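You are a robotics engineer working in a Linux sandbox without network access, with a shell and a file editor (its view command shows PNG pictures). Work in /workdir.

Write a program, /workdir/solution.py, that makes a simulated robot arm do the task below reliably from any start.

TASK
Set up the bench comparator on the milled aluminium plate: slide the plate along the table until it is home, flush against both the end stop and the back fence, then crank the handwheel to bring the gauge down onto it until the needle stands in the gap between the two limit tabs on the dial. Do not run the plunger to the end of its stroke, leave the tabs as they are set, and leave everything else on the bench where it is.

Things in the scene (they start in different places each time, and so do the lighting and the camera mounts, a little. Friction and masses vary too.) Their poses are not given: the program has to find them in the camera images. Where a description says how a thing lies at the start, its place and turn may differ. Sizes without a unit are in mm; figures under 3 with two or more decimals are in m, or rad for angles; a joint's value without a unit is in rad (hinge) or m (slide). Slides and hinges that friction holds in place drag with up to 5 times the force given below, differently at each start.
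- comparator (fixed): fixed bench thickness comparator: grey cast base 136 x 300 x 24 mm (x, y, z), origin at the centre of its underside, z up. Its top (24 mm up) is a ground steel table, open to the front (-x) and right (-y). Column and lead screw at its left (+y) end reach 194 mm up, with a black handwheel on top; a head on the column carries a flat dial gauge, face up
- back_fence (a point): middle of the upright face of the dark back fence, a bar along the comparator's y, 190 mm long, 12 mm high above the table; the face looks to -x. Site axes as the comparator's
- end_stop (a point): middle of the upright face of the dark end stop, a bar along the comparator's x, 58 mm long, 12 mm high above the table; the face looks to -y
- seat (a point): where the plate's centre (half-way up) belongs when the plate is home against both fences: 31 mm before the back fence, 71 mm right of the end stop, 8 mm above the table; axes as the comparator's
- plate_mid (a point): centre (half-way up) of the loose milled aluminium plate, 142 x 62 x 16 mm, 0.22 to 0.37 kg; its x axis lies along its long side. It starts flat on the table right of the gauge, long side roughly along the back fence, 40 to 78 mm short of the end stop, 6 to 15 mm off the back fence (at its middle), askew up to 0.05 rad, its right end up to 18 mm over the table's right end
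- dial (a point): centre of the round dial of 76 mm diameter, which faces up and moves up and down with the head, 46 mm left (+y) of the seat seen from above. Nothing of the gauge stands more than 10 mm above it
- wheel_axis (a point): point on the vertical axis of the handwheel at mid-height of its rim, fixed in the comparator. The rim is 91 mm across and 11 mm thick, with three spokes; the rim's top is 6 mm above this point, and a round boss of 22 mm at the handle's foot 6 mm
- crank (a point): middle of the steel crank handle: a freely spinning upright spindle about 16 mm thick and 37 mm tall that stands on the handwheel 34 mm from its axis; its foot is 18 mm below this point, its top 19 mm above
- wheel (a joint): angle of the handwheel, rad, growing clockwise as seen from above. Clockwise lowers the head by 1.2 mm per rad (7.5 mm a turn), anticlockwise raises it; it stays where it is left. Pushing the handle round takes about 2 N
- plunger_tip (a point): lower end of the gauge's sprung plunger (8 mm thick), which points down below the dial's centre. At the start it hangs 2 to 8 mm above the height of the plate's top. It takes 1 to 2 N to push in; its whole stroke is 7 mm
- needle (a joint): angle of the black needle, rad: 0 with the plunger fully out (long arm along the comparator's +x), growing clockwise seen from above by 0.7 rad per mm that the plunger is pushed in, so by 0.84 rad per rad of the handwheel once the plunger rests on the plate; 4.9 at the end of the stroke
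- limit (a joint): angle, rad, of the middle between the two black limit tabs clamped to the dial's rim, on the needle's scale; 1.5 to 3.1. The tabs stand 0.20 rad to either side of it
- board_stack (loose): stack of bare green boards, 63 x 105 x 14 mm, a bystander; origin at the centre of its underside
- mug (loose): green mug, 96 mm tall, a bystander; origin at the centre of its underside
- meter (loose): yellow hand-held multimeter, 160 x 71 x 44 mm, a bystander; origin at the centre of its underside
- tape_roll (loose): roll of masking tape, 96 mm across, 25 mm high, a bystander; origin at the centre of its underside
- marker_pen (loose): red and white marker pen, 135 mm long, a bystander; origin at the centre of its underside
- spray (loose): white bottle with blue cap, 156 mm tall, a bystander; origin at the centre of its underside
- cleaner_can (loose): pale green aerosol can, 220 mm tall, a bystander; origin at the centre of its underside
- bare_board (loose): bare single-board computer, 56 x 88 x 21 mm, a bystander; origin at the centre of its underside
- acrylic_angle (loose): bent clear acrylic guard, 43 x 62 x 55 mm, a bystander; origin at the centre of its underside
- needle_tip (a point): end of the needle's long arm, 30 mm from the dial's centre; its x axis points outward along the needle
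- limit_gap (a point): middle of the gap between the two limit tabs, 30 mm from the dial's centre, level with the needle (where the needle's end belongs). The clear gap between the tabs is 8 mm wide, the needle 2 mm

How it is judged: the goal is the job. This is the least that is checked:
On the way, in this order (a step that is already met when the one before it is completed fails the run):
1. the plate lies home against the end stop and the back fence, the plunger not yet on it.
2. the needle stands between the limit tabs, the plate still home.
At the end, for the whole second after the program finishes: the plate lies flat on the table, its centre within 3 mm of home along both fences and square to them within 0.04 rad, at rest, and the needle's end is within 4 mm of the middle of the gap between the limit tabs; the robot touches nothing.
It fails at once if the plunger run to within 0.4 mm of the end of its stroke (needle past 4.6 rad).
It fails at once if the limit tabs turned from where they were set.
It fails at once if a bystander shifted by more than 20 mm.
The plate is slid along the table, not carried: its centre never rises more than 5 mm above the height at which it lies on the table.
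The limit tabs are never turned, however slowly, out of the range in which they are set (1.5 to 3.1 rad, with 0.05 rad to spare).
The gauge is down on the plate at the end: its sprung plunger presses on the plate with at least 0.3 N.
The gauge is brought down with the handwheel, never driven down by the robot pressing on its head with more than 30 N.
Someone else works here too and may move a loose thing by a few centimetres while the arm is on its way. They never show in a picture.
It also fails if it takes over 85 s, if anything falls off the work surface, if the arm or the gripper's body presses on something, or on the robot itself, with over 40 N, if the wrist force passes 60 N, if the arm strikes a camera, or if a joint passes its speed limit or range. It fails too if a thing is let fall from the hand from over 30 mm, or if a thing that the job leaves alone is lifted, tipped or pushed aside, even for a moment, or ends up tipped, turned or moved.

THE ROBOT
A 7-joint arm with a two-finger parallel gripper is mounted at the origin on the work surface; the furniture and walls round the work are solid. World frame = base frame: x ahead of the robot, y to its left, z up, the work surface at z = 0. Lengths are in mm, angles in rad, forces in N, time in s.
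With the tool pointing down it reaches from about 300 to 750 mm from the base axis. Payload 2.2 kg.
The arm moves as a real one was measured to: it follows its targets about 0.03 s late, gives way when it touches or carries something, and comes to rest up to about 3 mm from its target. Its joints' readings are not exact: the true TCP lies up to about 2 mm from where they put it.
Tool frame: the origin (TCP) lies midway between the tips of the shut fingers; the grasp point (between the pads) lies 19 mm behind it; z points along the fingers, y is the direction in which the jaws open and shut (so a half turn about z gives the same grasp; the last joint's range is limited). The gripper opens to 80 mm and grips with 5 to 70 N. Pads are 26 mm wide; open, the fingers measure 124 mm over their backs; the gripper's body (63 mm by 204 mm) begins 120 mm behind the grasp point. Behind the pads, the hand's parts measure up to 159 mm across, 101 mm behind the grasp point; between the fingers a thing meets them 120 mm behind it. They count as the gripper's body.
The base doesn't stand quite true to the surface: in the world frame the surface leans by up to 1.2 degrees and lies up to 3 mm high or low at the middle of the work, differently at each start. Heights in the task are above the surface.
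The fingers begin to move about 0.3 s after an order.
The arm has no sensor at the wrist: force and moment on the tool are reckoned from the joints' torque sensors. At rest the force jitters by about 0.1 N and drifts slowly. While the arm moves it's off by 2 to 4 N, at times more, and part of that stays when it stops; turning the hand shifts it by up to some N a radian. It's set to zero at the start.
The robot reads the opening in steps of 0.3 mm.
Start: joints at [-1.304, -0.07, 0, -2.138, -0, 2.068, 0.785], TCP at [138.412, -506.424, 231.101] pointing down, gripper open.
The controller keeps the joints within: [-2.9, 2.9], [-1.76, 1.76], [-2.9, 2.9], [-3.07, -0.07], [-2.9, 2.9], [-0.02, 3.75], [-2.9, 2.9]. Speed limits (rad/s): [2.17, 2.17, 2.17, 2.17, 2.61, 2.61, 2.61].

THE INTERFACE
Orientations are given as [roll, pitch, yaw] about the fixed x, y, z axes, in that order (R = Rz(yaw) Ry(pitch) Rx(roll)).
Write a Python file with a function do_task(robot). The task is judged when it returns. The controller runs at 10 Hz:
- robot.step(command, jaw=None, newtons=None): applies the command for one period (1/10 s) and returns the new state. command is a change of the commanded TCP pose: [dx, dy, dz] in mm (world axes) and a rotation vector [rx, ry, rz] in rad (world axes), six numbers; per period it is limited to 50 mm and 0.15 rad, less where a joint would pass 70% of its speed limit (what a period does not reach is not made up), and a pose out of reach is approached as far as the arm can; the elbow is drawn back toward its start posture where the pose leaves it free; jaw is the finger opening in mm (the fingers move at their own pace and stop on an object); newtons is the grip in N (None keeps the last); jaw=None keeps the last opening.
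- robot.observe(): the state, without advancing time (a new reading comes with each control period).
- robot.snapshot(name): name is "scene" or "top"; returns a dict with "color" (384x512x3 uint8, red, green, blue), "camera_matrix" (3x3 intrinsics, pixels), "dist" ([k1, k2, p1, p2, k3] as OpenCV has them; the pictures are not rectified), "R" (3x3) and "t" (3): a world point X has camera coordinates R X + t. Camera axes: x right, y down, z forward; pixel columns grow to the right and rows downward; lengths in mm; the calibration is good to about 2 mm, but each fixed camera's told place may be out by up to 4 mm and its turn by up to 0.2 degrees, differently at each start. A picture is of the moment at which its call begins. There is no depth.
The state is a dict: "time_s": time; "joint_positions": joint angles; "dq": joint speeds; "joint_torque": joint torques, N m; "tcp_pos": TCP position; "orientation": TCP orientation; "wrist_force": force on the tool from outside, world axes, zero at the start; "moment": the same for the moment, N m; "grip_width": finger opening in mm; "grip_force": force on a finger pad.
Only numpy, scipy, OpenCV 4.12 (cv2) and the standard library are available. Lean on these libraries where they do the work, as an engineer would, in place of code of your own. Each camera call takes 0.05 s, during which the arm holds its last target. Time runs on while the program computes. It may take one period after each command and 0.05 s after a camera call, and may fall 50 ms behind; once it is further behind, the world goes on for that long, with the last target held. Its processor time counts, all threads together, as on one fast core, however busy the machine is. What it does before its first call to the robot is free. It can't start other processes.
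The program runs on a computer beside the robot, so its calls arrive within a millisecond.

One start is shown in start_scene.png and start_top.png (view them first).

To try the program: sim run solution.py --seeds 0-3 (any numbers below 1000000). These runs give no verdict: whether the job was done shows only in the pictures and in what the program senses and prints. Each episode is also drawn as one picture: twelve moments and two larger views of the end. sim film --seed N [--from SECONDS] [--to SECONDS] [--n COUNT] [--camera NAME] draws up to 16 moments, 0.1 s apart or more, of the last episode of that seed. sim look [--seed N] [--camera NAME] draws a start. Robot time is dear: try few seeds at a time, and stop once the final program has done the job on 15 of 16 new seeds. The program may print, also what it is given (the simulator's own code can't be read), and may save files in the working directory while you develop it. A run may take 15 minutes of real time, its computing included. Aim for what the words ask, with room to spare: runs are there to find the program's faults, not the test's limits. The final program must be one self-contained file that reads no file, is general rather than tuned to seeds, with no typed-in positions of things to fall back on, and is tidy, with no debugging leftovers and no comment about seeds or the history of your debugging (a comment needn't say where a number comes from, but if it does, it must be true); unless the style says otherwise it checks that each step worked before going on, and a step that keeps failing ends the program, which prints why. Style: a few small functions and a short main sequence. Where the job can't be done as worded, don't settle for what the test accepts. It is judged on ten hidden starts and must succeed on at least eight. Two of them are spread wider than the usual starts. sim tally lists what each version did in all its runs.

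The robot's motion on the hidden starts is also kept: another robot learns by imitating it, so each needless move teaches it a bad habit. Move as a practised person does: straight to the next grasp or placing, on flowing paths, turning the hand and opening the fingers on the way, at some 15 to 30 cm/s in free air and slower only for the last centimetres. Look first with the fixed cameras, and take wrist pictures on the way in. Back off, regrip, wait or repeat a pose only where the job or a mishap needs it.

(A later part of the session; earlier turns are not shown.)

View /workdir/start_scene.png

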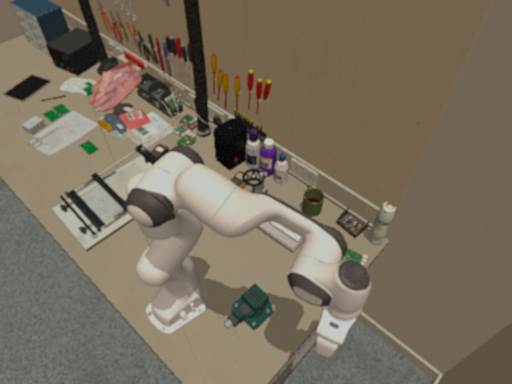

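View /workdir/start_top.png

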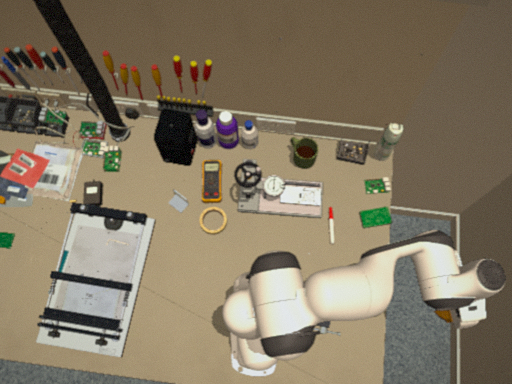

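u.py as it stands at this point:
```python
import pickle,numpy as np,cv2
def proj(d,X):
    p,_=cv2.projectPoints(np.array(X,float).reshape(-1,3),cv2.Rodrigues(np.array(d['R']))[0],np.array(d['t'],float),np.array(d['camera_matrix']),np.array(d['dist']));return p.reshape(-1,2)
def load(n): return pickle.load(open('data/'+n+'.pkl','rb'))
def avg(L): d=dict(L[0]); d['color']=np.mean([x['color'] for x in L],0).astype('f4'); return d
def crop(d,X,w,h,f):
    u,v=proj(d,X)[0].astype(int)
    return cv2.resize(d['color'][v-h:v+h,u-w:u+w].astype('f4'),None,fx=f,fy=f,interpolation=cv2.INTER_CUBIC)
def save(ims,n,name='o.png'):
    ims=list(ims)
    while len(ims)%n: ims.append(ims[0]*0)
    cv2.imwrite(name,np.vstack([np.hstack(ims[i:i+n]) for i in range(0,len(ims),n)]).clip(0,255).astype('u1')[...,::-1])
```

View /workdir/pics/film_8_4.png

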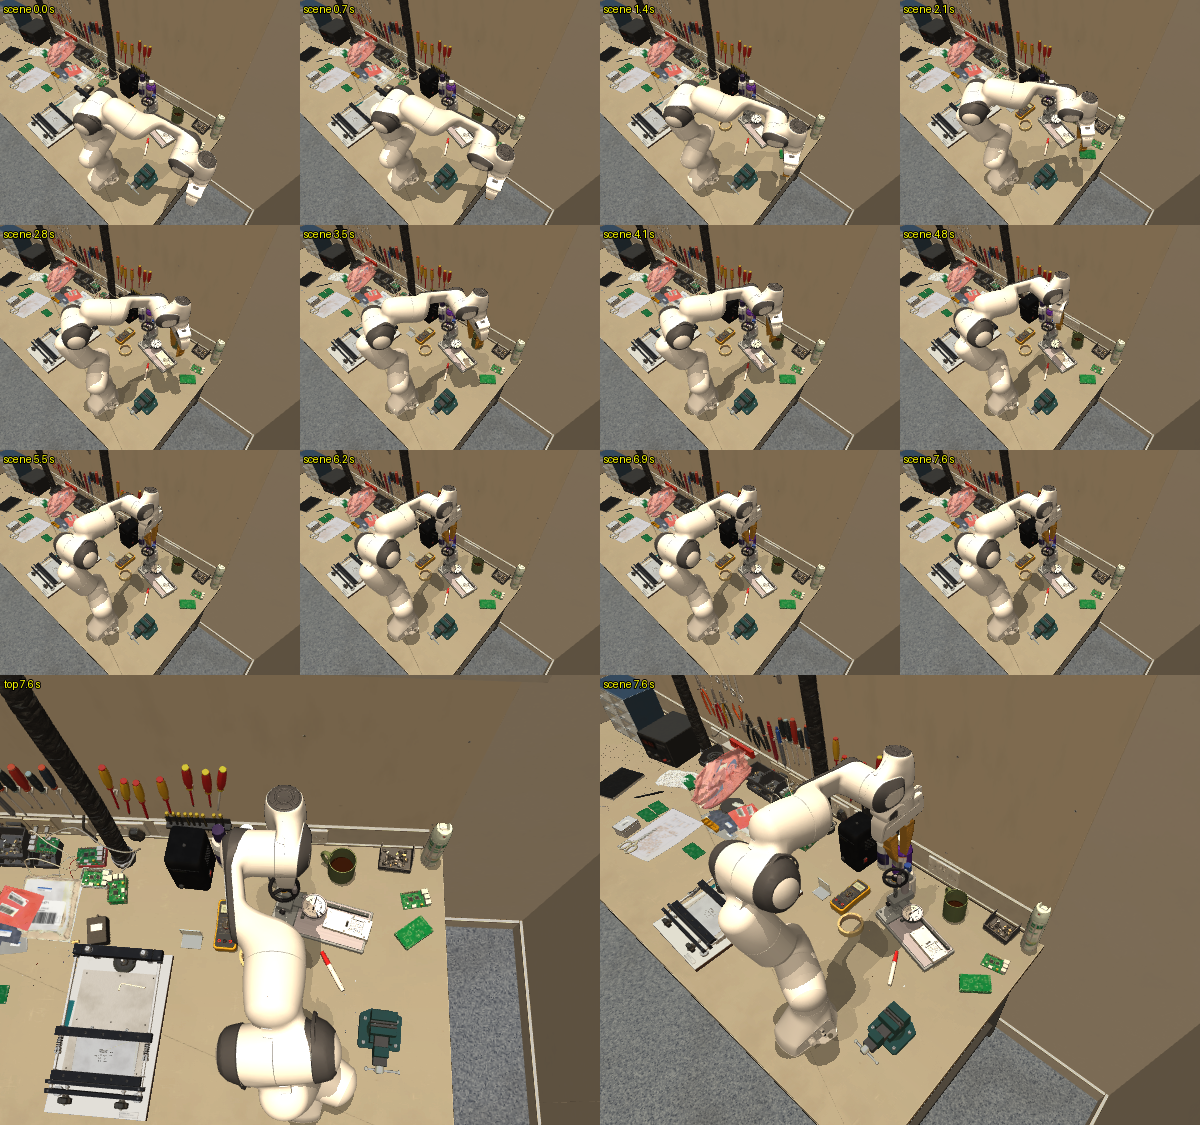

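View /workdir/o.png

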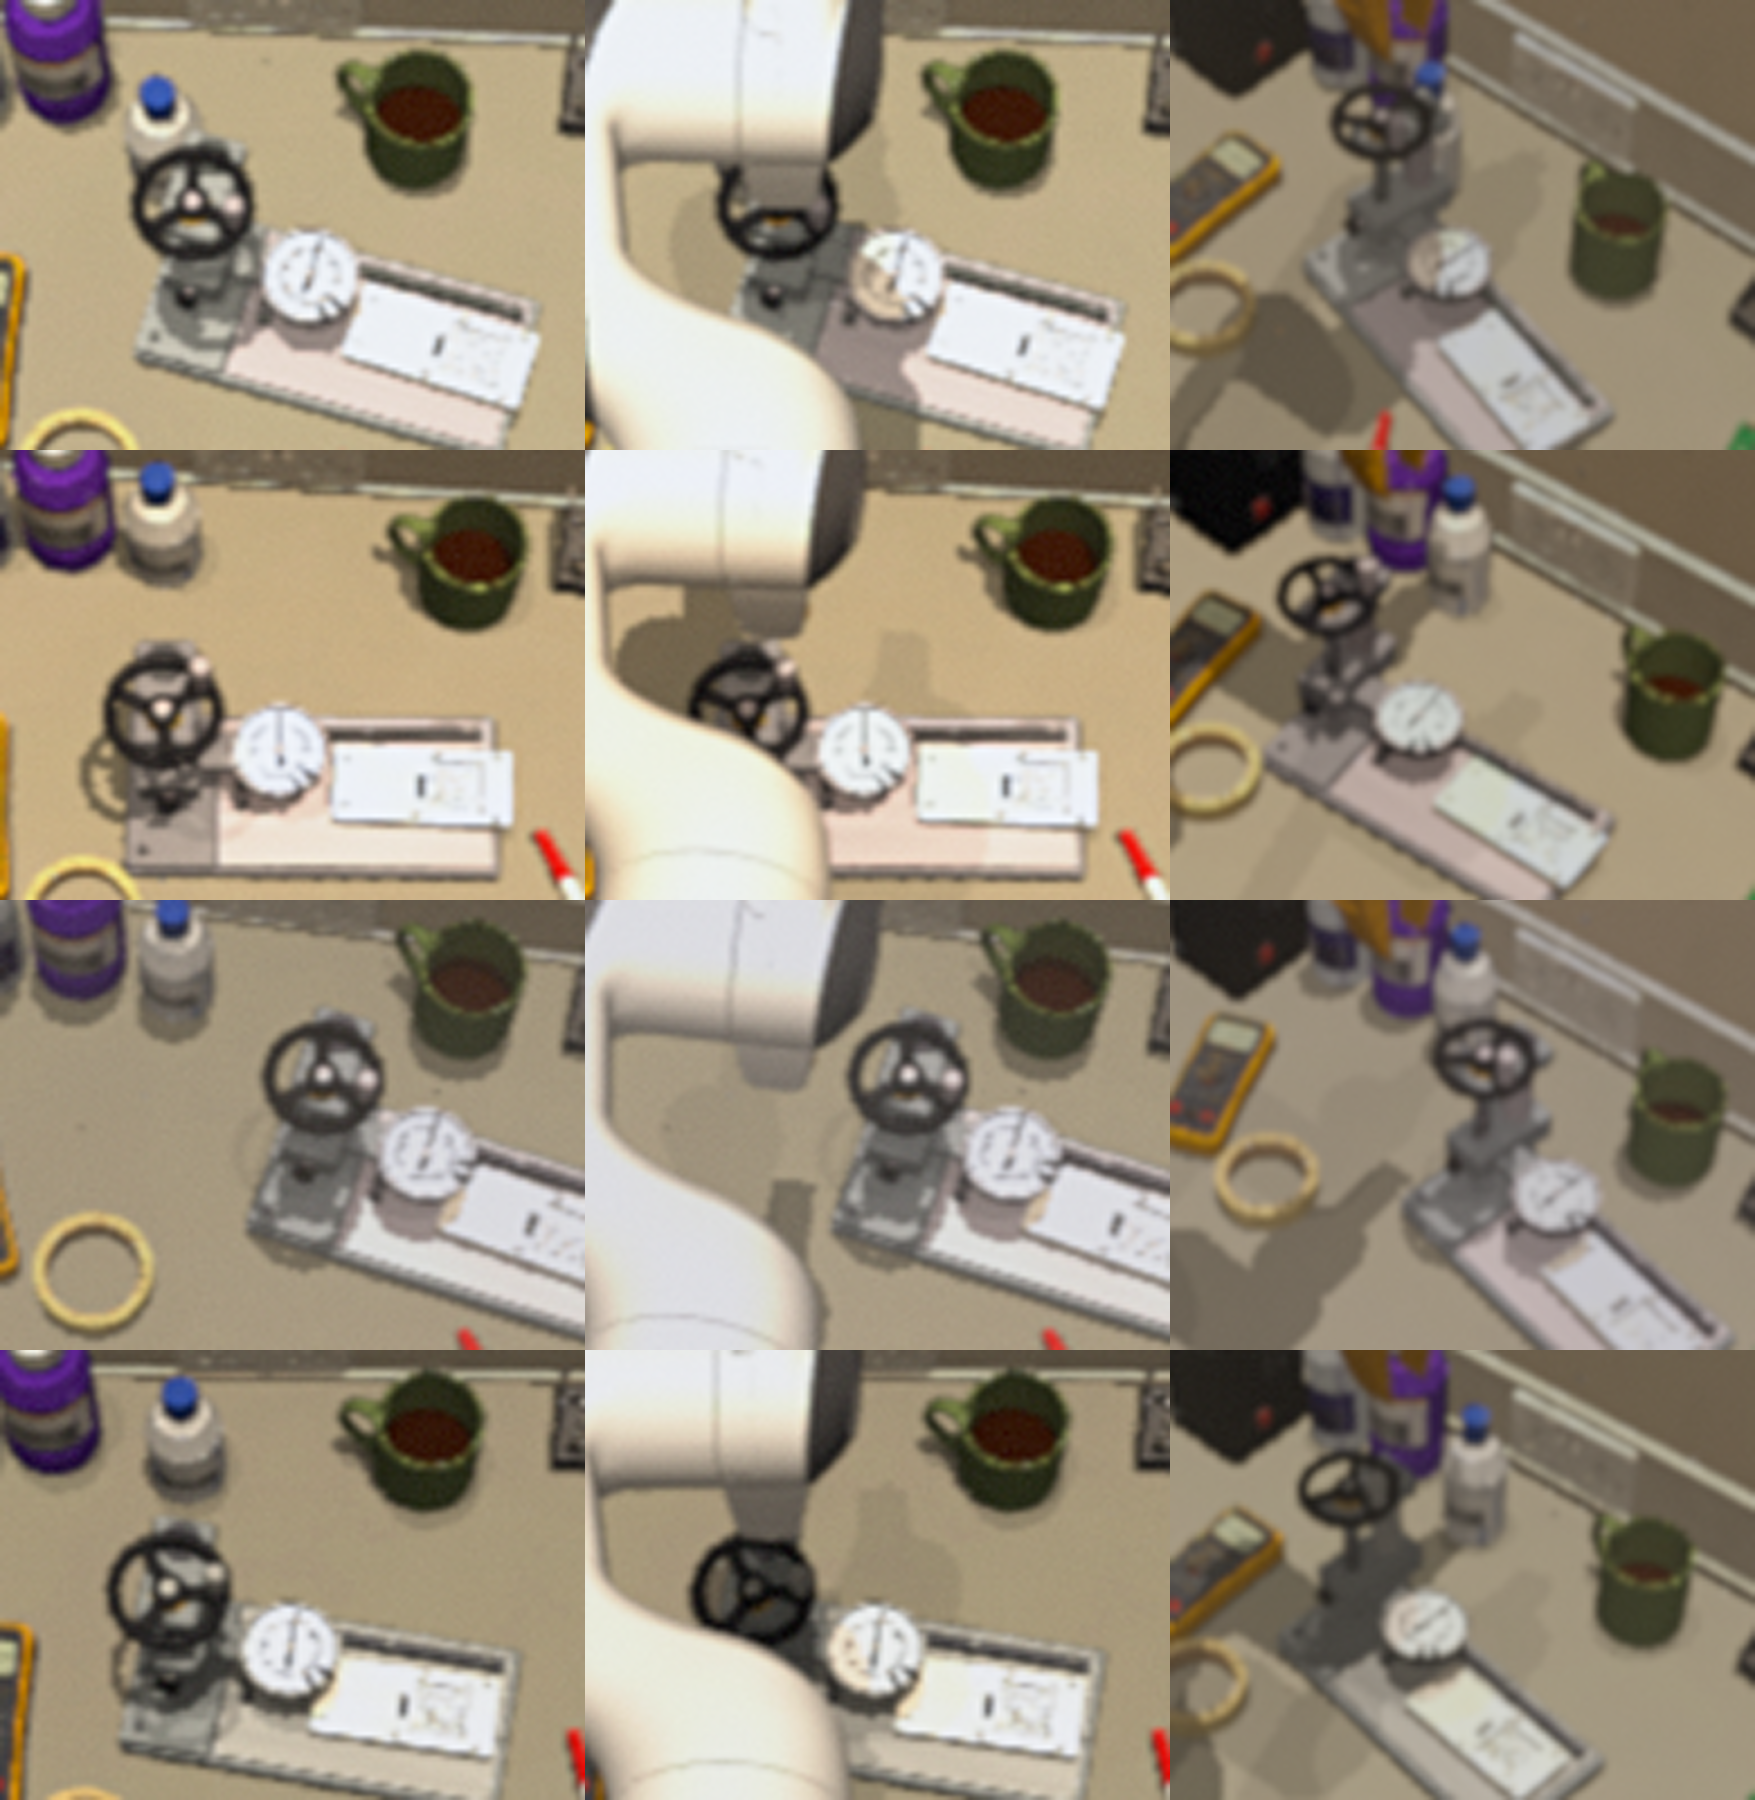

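```bash
cd /workdir; cat >> u.py <<'E'
def samp(d,X,img=None):
    X=np.asarray(X,float); sh=X.shape[:-1]
    c=X.reshape(-1,3)@np.array(d['R']).T+d['t']; n=c[:,:2]/c[:,2:]
    n=n*(1+d['dist'][0]*(n**2).sum(1,keepdims=True)); K=d['camera_matrix']
    p=(n*[K[0][0],K[1][1]]+[K[0][2],K[1][2]]).astype('f4')
    img=d['color'] if img is None else img
    from scipy.ndimage import map_coordinates as mc
    if img.ndim==2: return mc(img,p.T[::-1],order=1,mode='nearest').reshape(sh)
    return np.stack([mc(img[...,k],p.T[::-1],order=3,mode='nearest').reshape(sh) for k in range(3)],-1)
def grid(c,yaw,xs,ys,z):
    x,y=np.meshgrid(xs,ys,indexing='ij'); C,S=np.cos(yaw),np.sin(yaw)
    return np.stack([c[0]+C*x-S*y,c[1]+S*x+C*y,z+0*x],-1)
def ray(d,X): 
    o=-np.array(d['R']).T@d['t']; v=np.array(X)-o; return o,v/np.linalg.norm(v)
def tri(rs):
    A=sum(np.eye(3)-np.outer(v,v) for o,v in rs); b=sum((np.eye(3)-np.outer(v,v))@o for o,v in rs)
    X=np.linalg.solve(A,b); return X,np.linalg.norm(np.cross(X-rs[0][0],rs[0][1]))*2
E
cat > m.py <<'E'
from u import *
from scipy.optimize import minimize
a=np.linspace(0,2*np.pi,72,endpoint=False); U=np.c_[np.cos(a),np.sin(a),0*a]
def ring(d,c,z,r1,r2,R=12):
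    g=np.log(d['color'].mean(2)+10)
    f=lambda p: np.tanh(3*(samp(d,[*p,z]+r1*U,g)-samp(d,[*p,z]+r2*U,g))).mean()
    b=min(((x,y) for x in c[0]+np.arange(-R,R+1,3) for y in c[1]+np.arange(-R,R+1,3)),key=f)
    return np.r_[minimize(f,b,method='Nelder-Mead').x,z]
def wheel(d):
    g=np.log(d['color'].mean(2)+10); xs=np.arange(300,800,2.);ys=np.arange(-350,350,2.)
    im=samp(d,grid([0,0],0,xs,ys,200),g).astype('f4')
    r=np.hypot(*np.mgrid[-26:27,-26:27])*2; T=(abs(r-40.5)>5).astype('f4')
    m=cv2.matchTemplate(im,T,cv2.TM_CCOEFF_NORMED); i,j=np.unravel_index(m.argmax(),m.shape)
    return np.array([xs[i+26],ys[j+26]]),m.max()
ims=[];res=[]
for n in ['g000','g001','g002','g003','s004','s005','s006','s007']:
    g=load(n); t=avg(g['top'] if n[0]=='g' else g['first']['top'])
    c,m=wheel(t); w=ring(t,c,200,41,50,3)
    G=t['color'].mean(2)
    def sc(y):
        im=samp(t,grid(w,y,np.arange(-90,90,1.5),np.arange(-250,-100,4.),30),G).mean(1); return (np.diff(im)**2).sum()
    ys=np.arange(-.6,.6,.004); yaw=ys[np.argmax([sc(y) for y in ys])]
    dl=ring(t,grid(w,yaw,[0],[-85],0)[0,0],90,42,34,24)
    print(n,m.round(2),w.round(1),yaw.round(3),dl.round(1))
    if n[0]=='s':
        s=avg(g['last']['scene']); w2=ring(s,w,200,41,50); d2=ring(s,dl,90,42,34,18)
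        W,e=tri([ray(t,w),ray(s,w2)]); D,e2=tri([ray(t,dl),ray(s,d2)])
        Rz=np.array([[np.cos(yaw),np.sin(yaw),0],[-np.sin(yaw),np.cos(yaw),0],[0,0,1]])
        print('   ',W.round(1),e.round(1),D.round(1),e2.round(1),(Rz@(D-W)).round(1))
    ims.append(samp(t,grid(w,yaw,np.arange(100,-100,-.5),np.arange(80,-300,-.5),24)))
    res.append((n,w,yaw,dl))
pickle.dump(res,open('res.pkl','wb'))
ims=ims[:5]+[np.mean(ims,0)]
save(ims,2)
E
python3 m.py
```

View /workdir/o.png

```text
g000 0.58 [470.6 -35.  200. ] -0.108 [ 472.3 -116.8   90. ]
g001 0.55 [459.6 171.5 200. ] 0.192 [484.3  94.2  90. ]
g002 0.58 [464.2  36.9 200. ] 0.008 [475.3 -49.2  90. ]
g003 0.6 [422.2 158.4 200. ] 0.06 [440.1  77.4  90. ]
s004 0.63 [478.6  76.9 200. ] -0.252 [465.   -8.7  90. ]
    [474.6  76.1 211.3] 0.5 [464.5  -9.2  94.3] 2.2 [  11.5  -85.1 -116.9]
s005 0.54 [428.1  92.9 200. ] 0.056 [445.3  12.7  90. ]
    [427.6  92.  204.7] 2.6 [448.4  12.8  82.4] 0.7 [  16.3  -80.2 -122.3]
s006 0.59 [506.6 -18.6 200. ] -0.196 [ 501.9 -100.4   90. ]
    [500.1 -18.5 214.9] 1.0 [499.9 -99.6  90.8] 3.5 [  15.6  -79.5 -124.1]
s007 0.57 [451.3  87.7 200. ] -0.156 [448.    7.9  90. ]
    [447.6  87.9 206. ] 2.9 [449.7   9.2  79.3] 4.6 [  14.3  -77.4 -126.7]
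```

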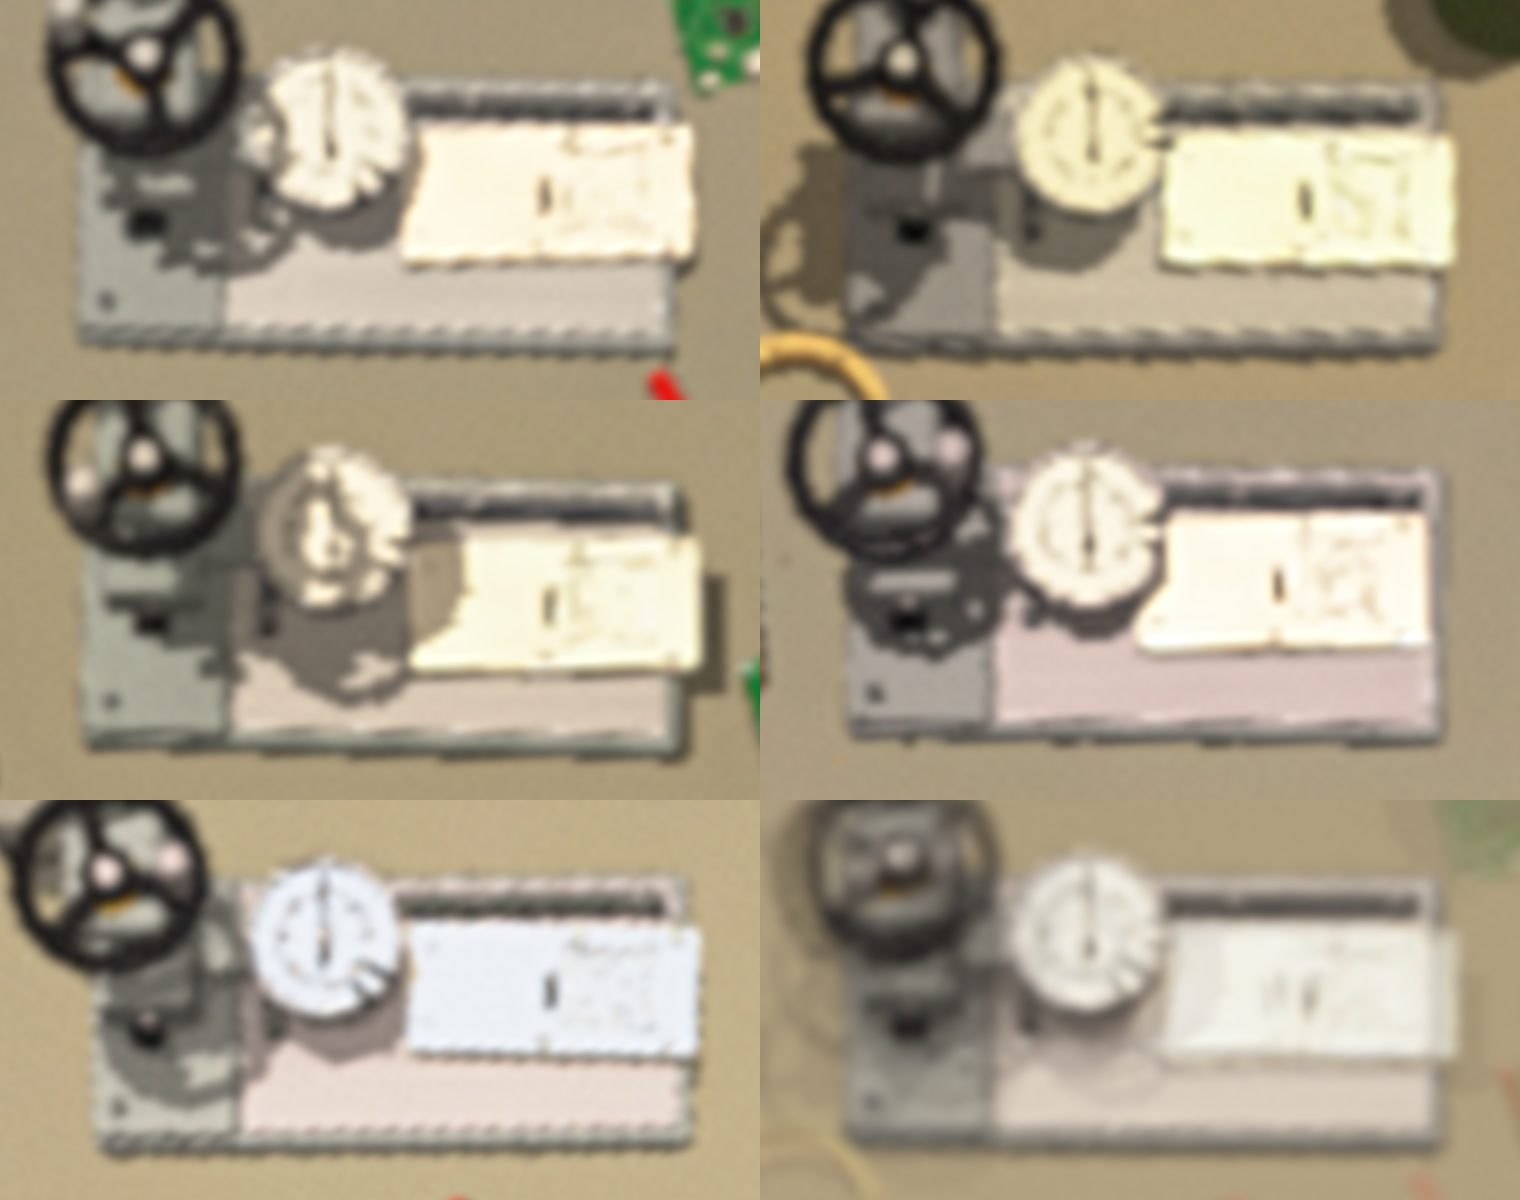

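```bash
cd /workdir; cat > m2.py <<'E'
from u import *
res=pickle.load(open('res.pkl','rb'));ims=[]
for n,w,yaw,dl in res:
    g=load(n); t=avg(g['top'] if n[0]=='g' else g['first']['top'])
    ims.append(samp(t,grid(dl,yaw,np.arange(50,-50,-.25),np.arange(50,-50,-.25),90)))
ims.append(np.mean(ims,0))
for n,w,yaw,dl in res[4:7]:
    g=load(n); t=avg(g['last']['scene'])
    ims.append(1.3*samp(t,grid(dl,yaw,np.arange(50,-50,-.25),np.arange(50,-50,-.25),88)))
save(ims,4)
np.set_printoptions(linewidth=200)
n,w,yaw,dl=res[5]; t=avg(load(n)['first']['top']); u,v=proj(t,dl)[0].round().astype(int)
print(t['color'][v-13:v+14,u-13:u+14].mean(2).astype(int))
E
python3 m2.py
```

View /workdir/o.png

```text
[[ 42  89 147 170 172 171 168 168 168 168 170 170 171 169 170 169 170 169 169 167 170 169 170 169 169 169 168]
 [ 32  69 125 164 171 170 167 170 170 167 169 170 169 168 169 169 169 169 168 170 170 168 170 170 168 168 169]
 [ 41  50 105 153 171 169 167 168 169 168 168 167 170 176 181 181 179 172 167 167 168 169 170 168 170 170 169]
 [ 60  45  97 147 171 169 170 169 168 168 171 170 171 187 202 206 191 172 164 166 171 167 170 170 169 170 167]
 [ 64  36  83 138 169 170 170 168 172 174 182 191 186 190 185 181 183 178 184 195 185 171 171 166 170 166 168]
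 [ 62  35  75 129 160 162 162 171 186 192 199 222 234 234 213 208 230 235 230 214 195 183 171 170 171 171 170]
 [ 62  37  77 123 147 151 159 185 203 222 233 240 245 242 221 211 241 246 242 237 222 190 180 181 185 187 187]
 [ 47  57 116 171 191 193 199 206 222 237 242 241 241 241 218 210 239 243 242 243 239 227 206 197 205 213 217]
 [ 40  74 144 191 203 203 210 225 238 241 232 226 234 238 216 207 237 238 233 237 242 240 228 206 186 166 162]
 [ 41  80 138 167 174 179 214 237 241 231 219 226 238 240 215 207 238 240 227 219 229 240 238 221 177 137 107]
 [ 46  86 129 148 156 176 216 239 234 216 220 236 243 241 215 203 239 244 237 227 219 230 241 231 196 154  89]
 [ 67 111 141 145 167 204 229 241 234 228 236 242 243 241 217 207 238 243 242 238 222 223 240 241 219 155 107]
 [110 141 149 144 169 220 239 241 237 234 240 243 242 240 220 214 236 243 243 239 225 222 239 243 224 170 168]
 [145 155 156 145 172 225 242 239 227 218 232 240 241 236 218 215 234 242 241 235 217 215 233 241 225 182 186]
 [158 162 161 159 189 232 242 240 229 224 237 242 243 239 213 201 233 243 243 240 235 234 240 242 229 188 177]
 [163 163 169 174 202 233 240 241 238 240 241 242 244 241 208 158 215 242 243 241 242 243 244 243 232 200 174]
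 [155 155 160 169 192 212 227 240 242 242 241 241 243 241 205 152 207 239 233 223 231 243 244 236 223 201 172]
 [118 120 123 127 141 165 212 238 243 242 236 234 240 242 225 207 233 240 229 206 209 229 238 227 205 200 187]
 [ 74  79  86  89  99 146 201 231 240 243 239 231 231 236 235 233 233 232 234 226 185 164 189 205 204 198 194]
 [ 73  80  99 102  97 114 158 201 229 241 242 234 224 225 227 224 222 210 221 235 210 143 122 145 185 201 198]
 [ 74  87 108 113 102  83 110 166 211 233 241 240 237 238 238 239 236 221 190 207 224 184 132 134 180 201 196]
 [ 93 105 120 118 102  74  61 109 167 210 230 240 242 242 243 242 243 239 195 165 191 178 146 165 199 190 187]
 [128 135 154 139 112  82  60  70 106 145 188 219 217 219 230 229 221 211 170 111 126 159 183 207 211 186 184]
 [139 153 186 171 120  90  79  80  90 105 121 133 133 154 186 188 161 140 105  86 144 195 211 218 212 189 188]
 [144 164 199 187 135  92  82  79  97 111 109  98  94 102 120 118 104  88  88 119 176 212 219 216 210 188 188]
 [149 177 215 210 165 102  70  65  94 116 114 112 111 109 103 104 106 118 139 173 205 214 215 215 209 191 196]
 [147 182 216 214 183 128  92  95 110 114 115 111 115 123 125 117 130 170 197 209 214 216 213 214 212 211 219]]
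```

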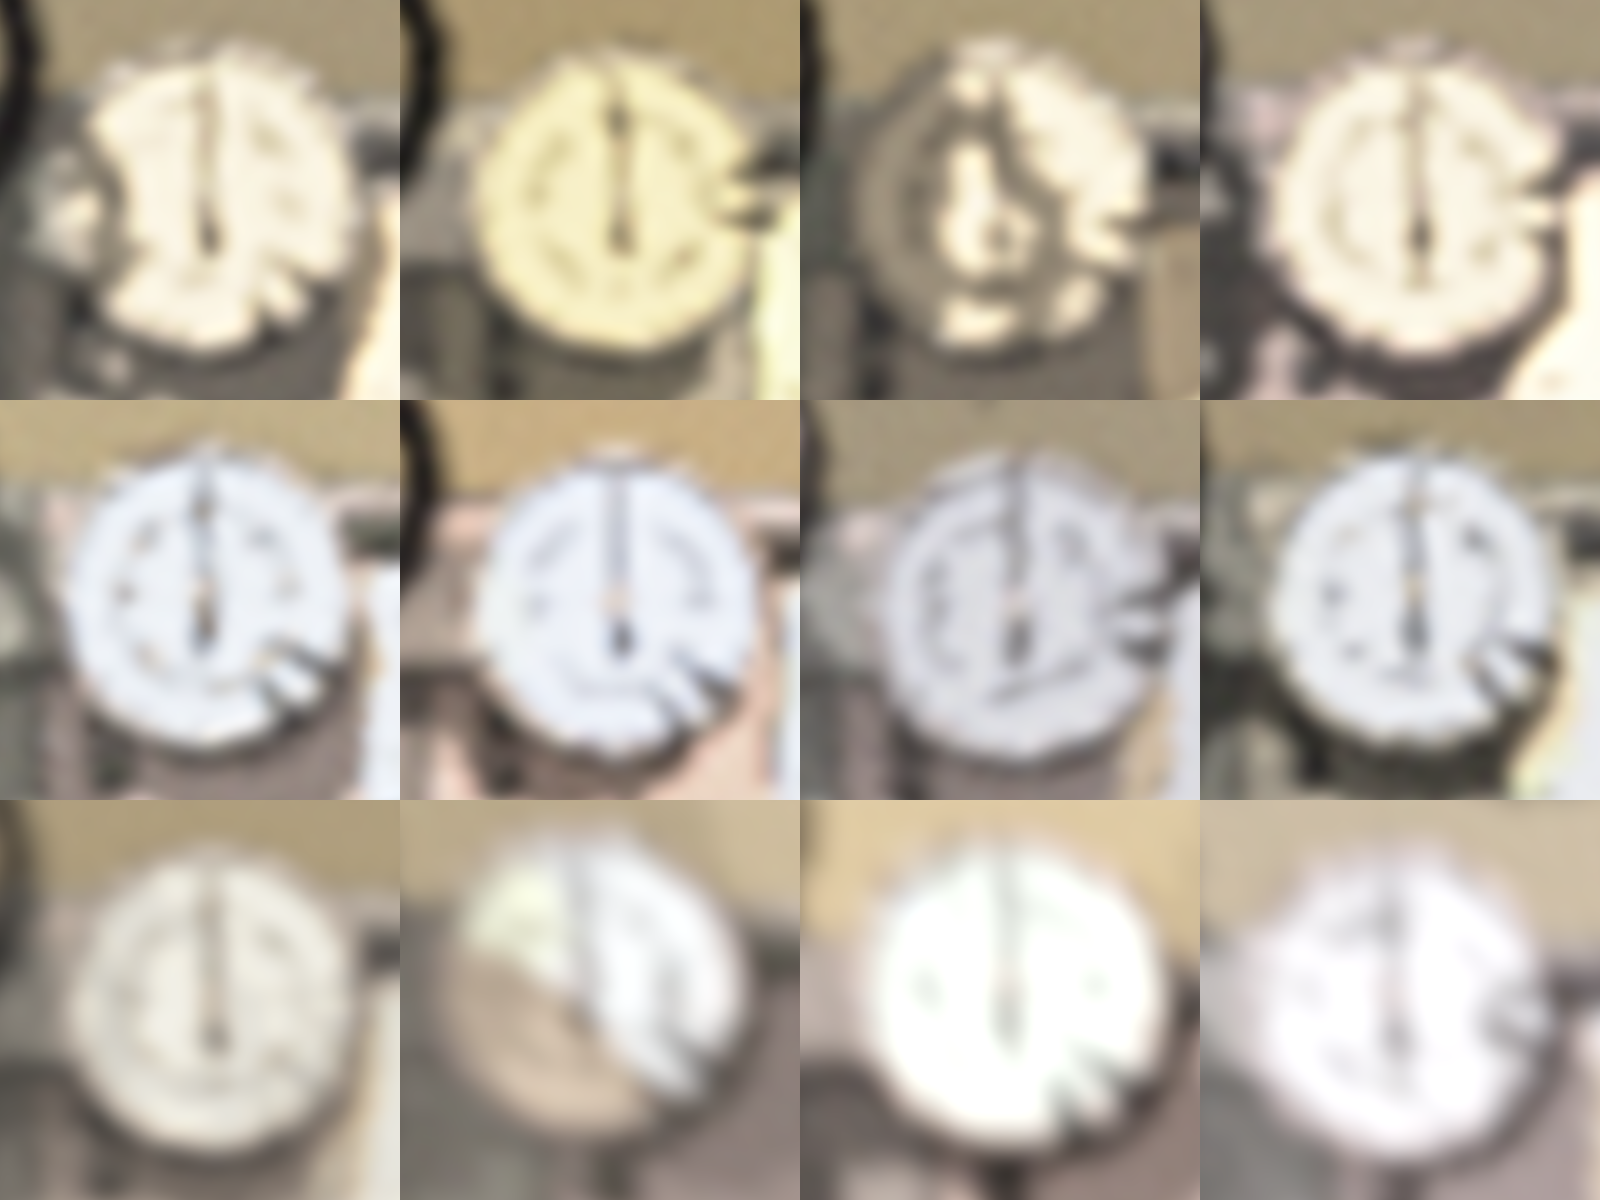

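```bash
cd /workdir; cat > per.py <<'E'
import cv2
import numpy as np
from scipy.ndimage import map_coordinates
from scipy.optimize import minimize

TABLE_Z, PLATE_Z = 24.0, 40.0
WHEEL = np.array([-13.0, 127.0, 207.0])
DIAL = np.array([0.0, 46.0, 88.0])
CRANK_RADIUS = 34.0

def heading(angle):
    return np.stack([np.cos(angle), np.sin(angle), np.zeros_like(angle)], -1)

def turn(yaw):
    return cv2.Rodrigues(np.array([0.0, 0.0, yaw]))[0]

def grid(xs, ys, z):
    return np.stack(np.broadcast_arrays(np.c_[xs], np.r_[ys], z), -1).astype(float)

class Frame:
    def __init__(self, origin, yaw):
        self.origin, self.yaw, self.axes = origin, yaw, turn(yaw)
    def world(self, p): return self.origin + np.asarray(p) @ self.axes.T
    def local(self, p): return (p - self.origin) @ self.axes

class Picture:
    def __init__(self, shot):
        self.shot = shot
        self.grey = np.log(shot["color"].mean(2, dtype=np.float32) + 10)
    def at(self, points):
        s = self.shot
        ray = points @ s["R"].T + s["t"]
        xy = ray[..., :2] / ray[..., 2:]
        xy *= 1 + s["dist"][0] * (xy ** 2).sum(-1, keepdims=True)
        px = xy * np.diag(s["camera_matrix"])[:2] + s["camera_matrix"][:2, 2]
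        return map_coordinates(self.grey, [px[..., 1], px[..., 0]], order=1, mode="nearest")

def best(score, *ranges):
    trials = np.stack(np.meshgrid(*ranges, indexing="ij"), -1).reshape(-1, len(ranges))
    scores = score(trials)
    return trials[scores.argmax()], scores.max()

def find_wheel(pic):
    plane = grid(np.arange(250, 800, 3), np.arange(-400, 400, 3), WHEEL[2])
    ring = abs(3 * np.hypot(*np.mgrid[-17:18, -17:18]) - 40.5) > 5
    match = cv2.matchTemplate(pic.at(plane), ring.astype(np.float32), cv2.TM_CCOEFF_NORMED)
    rough = plane[17:, 17:][np.unravel_index(match.argmax(), match.shape)]
    out = heading(np.linspace(0, 2 * np.pi, 60, endpoint=False))
    def rim(c):
        c = c[:, None]
        return np.tanh(2*(pic.at(c + 50 * out) - pic.at(c + 41 * out))).mean(1)
    near=np.arange(-4,4.1,.5)
    axis, q = best(rim, rough[0]+near, rough[1]+near, rough[2:])
    return axis, match.max(), q

def find_yaw(pic, axis):
    front = grid(np.arange(-100, -68, 1.5), np.arange(-125, 155, 8), TABLE_Z) - WHEEL
    back = grid(np.arange(27, 60, 1.5), np.arange(-115, -10, 4), TABLE_Z + 8) - WHEEL
    def sharp(yaw):
        return sum((np.diff(pic.at(axis + s @ turn(yaw).T).mean(1)) ** 2).sum() for s in (front, back))
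    yaws=np.arange(-.8,.8,.005); sc=np.array([sharp(y) for y in yaws]); y=yaws[sc.argmax()]
    return y, sc.max(), sc[abs(yaws-y)>.1].max()

def find_crank(pic, axis):
    a = np.arange(0, 2 * np.pi, 0.02)
    spokes = a[:, None, None] + np.arange(3)[:, None] * 2 * np.pi / 3
    dark = -pic.at(axis + np.arange(14, 34, 3)[:, None] * heading(spokes)).mean((1, 2))
    handle = pic.at(axis + CRANK_RADIUS * heading(a)[:, None] + np.outer([20,30,40], [0, 0, 1])).mean(1)
    return a, dark, handle

def find_plate(pic, frame):
    edge = np.r_[grid([-31], np.arange(-66, 67, 6), 0)[0], grid(np.arange(-27, 28, 3), [-71], 0)[:, 0], grid([31], np.arange(-66, 20, 8), 0)[0]]
    out = np.where(abs(edge[:, :1]) == 31, edge * [1 / 31, 0, 0], [0, -1, 0])
    slot = grid([-5,0,5],[0],0)[:,0]
    def score(t):
        def at(p):
            a = t[:, 2:] 
            q = np.stack([t[:, :1] + p[:, 0] - a * p[:, 1], t[:, 1:2] + p[:, 1] + a * p[:, 0], PLATE_Z + 0 * a * p[:, 0]], -1)
            return pic.at(frame.world(q))
        return np.tanh(6 * (at(edge - 3 * out) - at(edge + 3 * out))).mean(1) + .3*np.tanh(6*(np.minimum(at(slot+[0,6,0]),at(slot-[0,6,0]))-at(slot))).mean(1)
    return best(score, np.arange(-45, 10, 2.), np.arange(-115, 10, 2.), np.arange(-.12, .121, .04))
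E
cat > t1.py <<'E'
from u import *; from per import *; import time
ims=[]
for n in ['g000','g001','g002','g003','s004','s005','s006','s007']:
    g=load(n); t=(g['top'] if n[0]=='g' else g['first']['top'])[0]; p=Picture(t)
    t0=time.time();ax,m,q=find_wheel(p);t1=time.time(); y,s1,s2=find_yaw(p,ax);t2=time.time()
    F=Frame(ax-turn(y)@WHEEL,y); pl,ps=find_plate(p,F);t3=time.time()
    a,d,h=find_crank(p,ax)
    print(n,ax,m.round(2),q.round(2),y.round(3),s1.round(2),s2.round(2),pl.round(2),ps.round(2),np.diff([t0,t1,t2,t3]).round(2),'crank',(a[d.argmax()]%2.094).round(2),a[h.argmax()].round(2),(a[h.argmax()]%2.094).round(2),a[(d+h).argmax()].round(2))
    if n[0]=='s':
        for l in g['log'][19::4]:
            if 'scene' in l: print('    ',find_plate(Picture(l['scene']),F))
    im=np.ascontiguousarray(samp(t,F.world(grid(np.arange(100,-100,-.5),np.arange(200,-180,-.5),40))))
    c=np.array([[-31,-71],[31,-71],[31,71],[-31,71]])@turn(pl[2])[:2,:2].T+pl[:2]
    cv2.polylines(im,[np.c_[(200-c[:,1])*2,(100-c[:,0])*2].astype('i4')],True,(255,0,0))
    ims.append(im)
save(ims,2)
E
python3 t1.py
```

View /workdir/o.png

```text
g000 [468.5 -33.5 207. ] 0.57 0.88 -0.135 0.28 0.07 [-7.0e+00 -6.5e+01  4.0e-02] 1.23 [0.01 0.05 0.17] crank 1.2 1.04 1.04 1.16
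g001 [457.5 170.5 207. ] 0.53 0.94 0.165 0.23 0.07 [-1.1e+01 -6.5e+01  4.0e-02] 1.23 [0.01 0.05 0.13] crank 2.07 6.24 2.05 6.24
g002 [461.5  36.5 207. ] 0.55 0.95 -0.02 0.26 0.07 [-1.1e+01 -6.7e+01  4.0e-02] 1.2 [0.01 0.05 0.13] crank 0.23 2.22 0.13 2.3
g003 [420.  157.5 207. ] 0.59 0.9 0.05 0.31 0.08 [-5.0e+00 -5.1e+01  4.0e-02] 1.22 [0.01 0.05 0.13] crank 0.31 4.6 0.41 4.58
s004 [476.   76.5 207. ] 0.61 0.95 -0.265 0.27 0.07 [ -7. -69.   0.] 1.21 [0.01 0.05 0.13] crank 0.07 4.36 0.17 4.3
     (array([-5.00000000e+00, -6.50000000e+01,  2.77555756e-17]), np.float32(1.0136995))
     (array([-5.00000000e+00, -6.70000000e+01,  2.77555756e-17]), np.float32(1.0345298))
     (array([-5.00000000e+00, -6.50000000e+01,  2.77555756e-17]), np.float32(0.9998784))
     (array([-5.00000000e+00, -6.50000000e+01,  2.77555756e-17]), np.float32(1.0624578))
     (array([-5.00000000e+00, -6.50000000e+01,  2.77555756e-17]), np.float32(1.0651456))
s005 [426.  92. 207.] 0.52 0.88 0.055 0.34 0.09 [-9.0e+00 -7.1e+01 -4.0e-02] 1.18 [0.01 0.05 0.12] crank 1.22 5.5 1.31 5.46
     (array([-9.0e+00, -7.1e+01, -4.0e-02]), np.float32(1.0476773))
     (array([-9.0e+00, -7.1e+01, -4.0e-02]), np.float32(1.0139103))
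     (array([-9.0e+00, -6.9e+01, -4.0e-02]), np.float32(0.84095633))
     (array([-9.0e+00, -7.1e+01, -4.0e-02]), np.float32(1.0918182))
     (array([-9.0e+00, -7.1e+01, -4.0e-02]), np.float32(1.0787601))
s006 [504.  -18.5 207. ] 0.56 0.87 -0.21 0.22 0.05 [ -7. -55.   0.] 1.2 [0.01 0.05 0.13] crank 0.19 4.48 0.29 4.4
     (array([-9.00000000e+00, -5.10000000e+01,  2.77555756e-17]), np.float32(1.0293685))
     (array([-9.00000000e+00, -5.10000000e+01,  2.77555756e-17]), np.float32(1.0308508))
     (array([-9.00000000e+00, -5.10000000e+01,  2.77555756e-17]), np.float32(1.0212111))
     (array([-9.00000000e+00, -5.10000000e+01,  2.77555756e-17]), np.float32(1.0219803))
     (array([-9.00000000e+00, -5.10000000e+01,  2.77555756e-17]), np.float32(1.0247623))
s007 [448.5  88.  207. ] 0.57 0.9 -0.175 0.29 0.08 [-9.0e+00 -4.7e+01  4.0e-02] 1.19 [0.01 0.05 0.12] crank 0.51 4.8 0.61 4.78
     (array([-17.  , -51.  ,   0.08]), np.float32(0.7718058))
     (array([-1.7e+01, -6.5e+01,  4.0e-02]), np.float32(0.6765521))
     (array([-1.7e+01, -5.1e+01,  4.0e-02]), np.float32(0.70098794))
     (array([-1.5e+01, -5.1e+01,  4.0e-02]), np.float32(0.976974))
     (array([-1.5e+01, -4.9e+01,  4.0e-02]), np.float32(1.0090259))
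```

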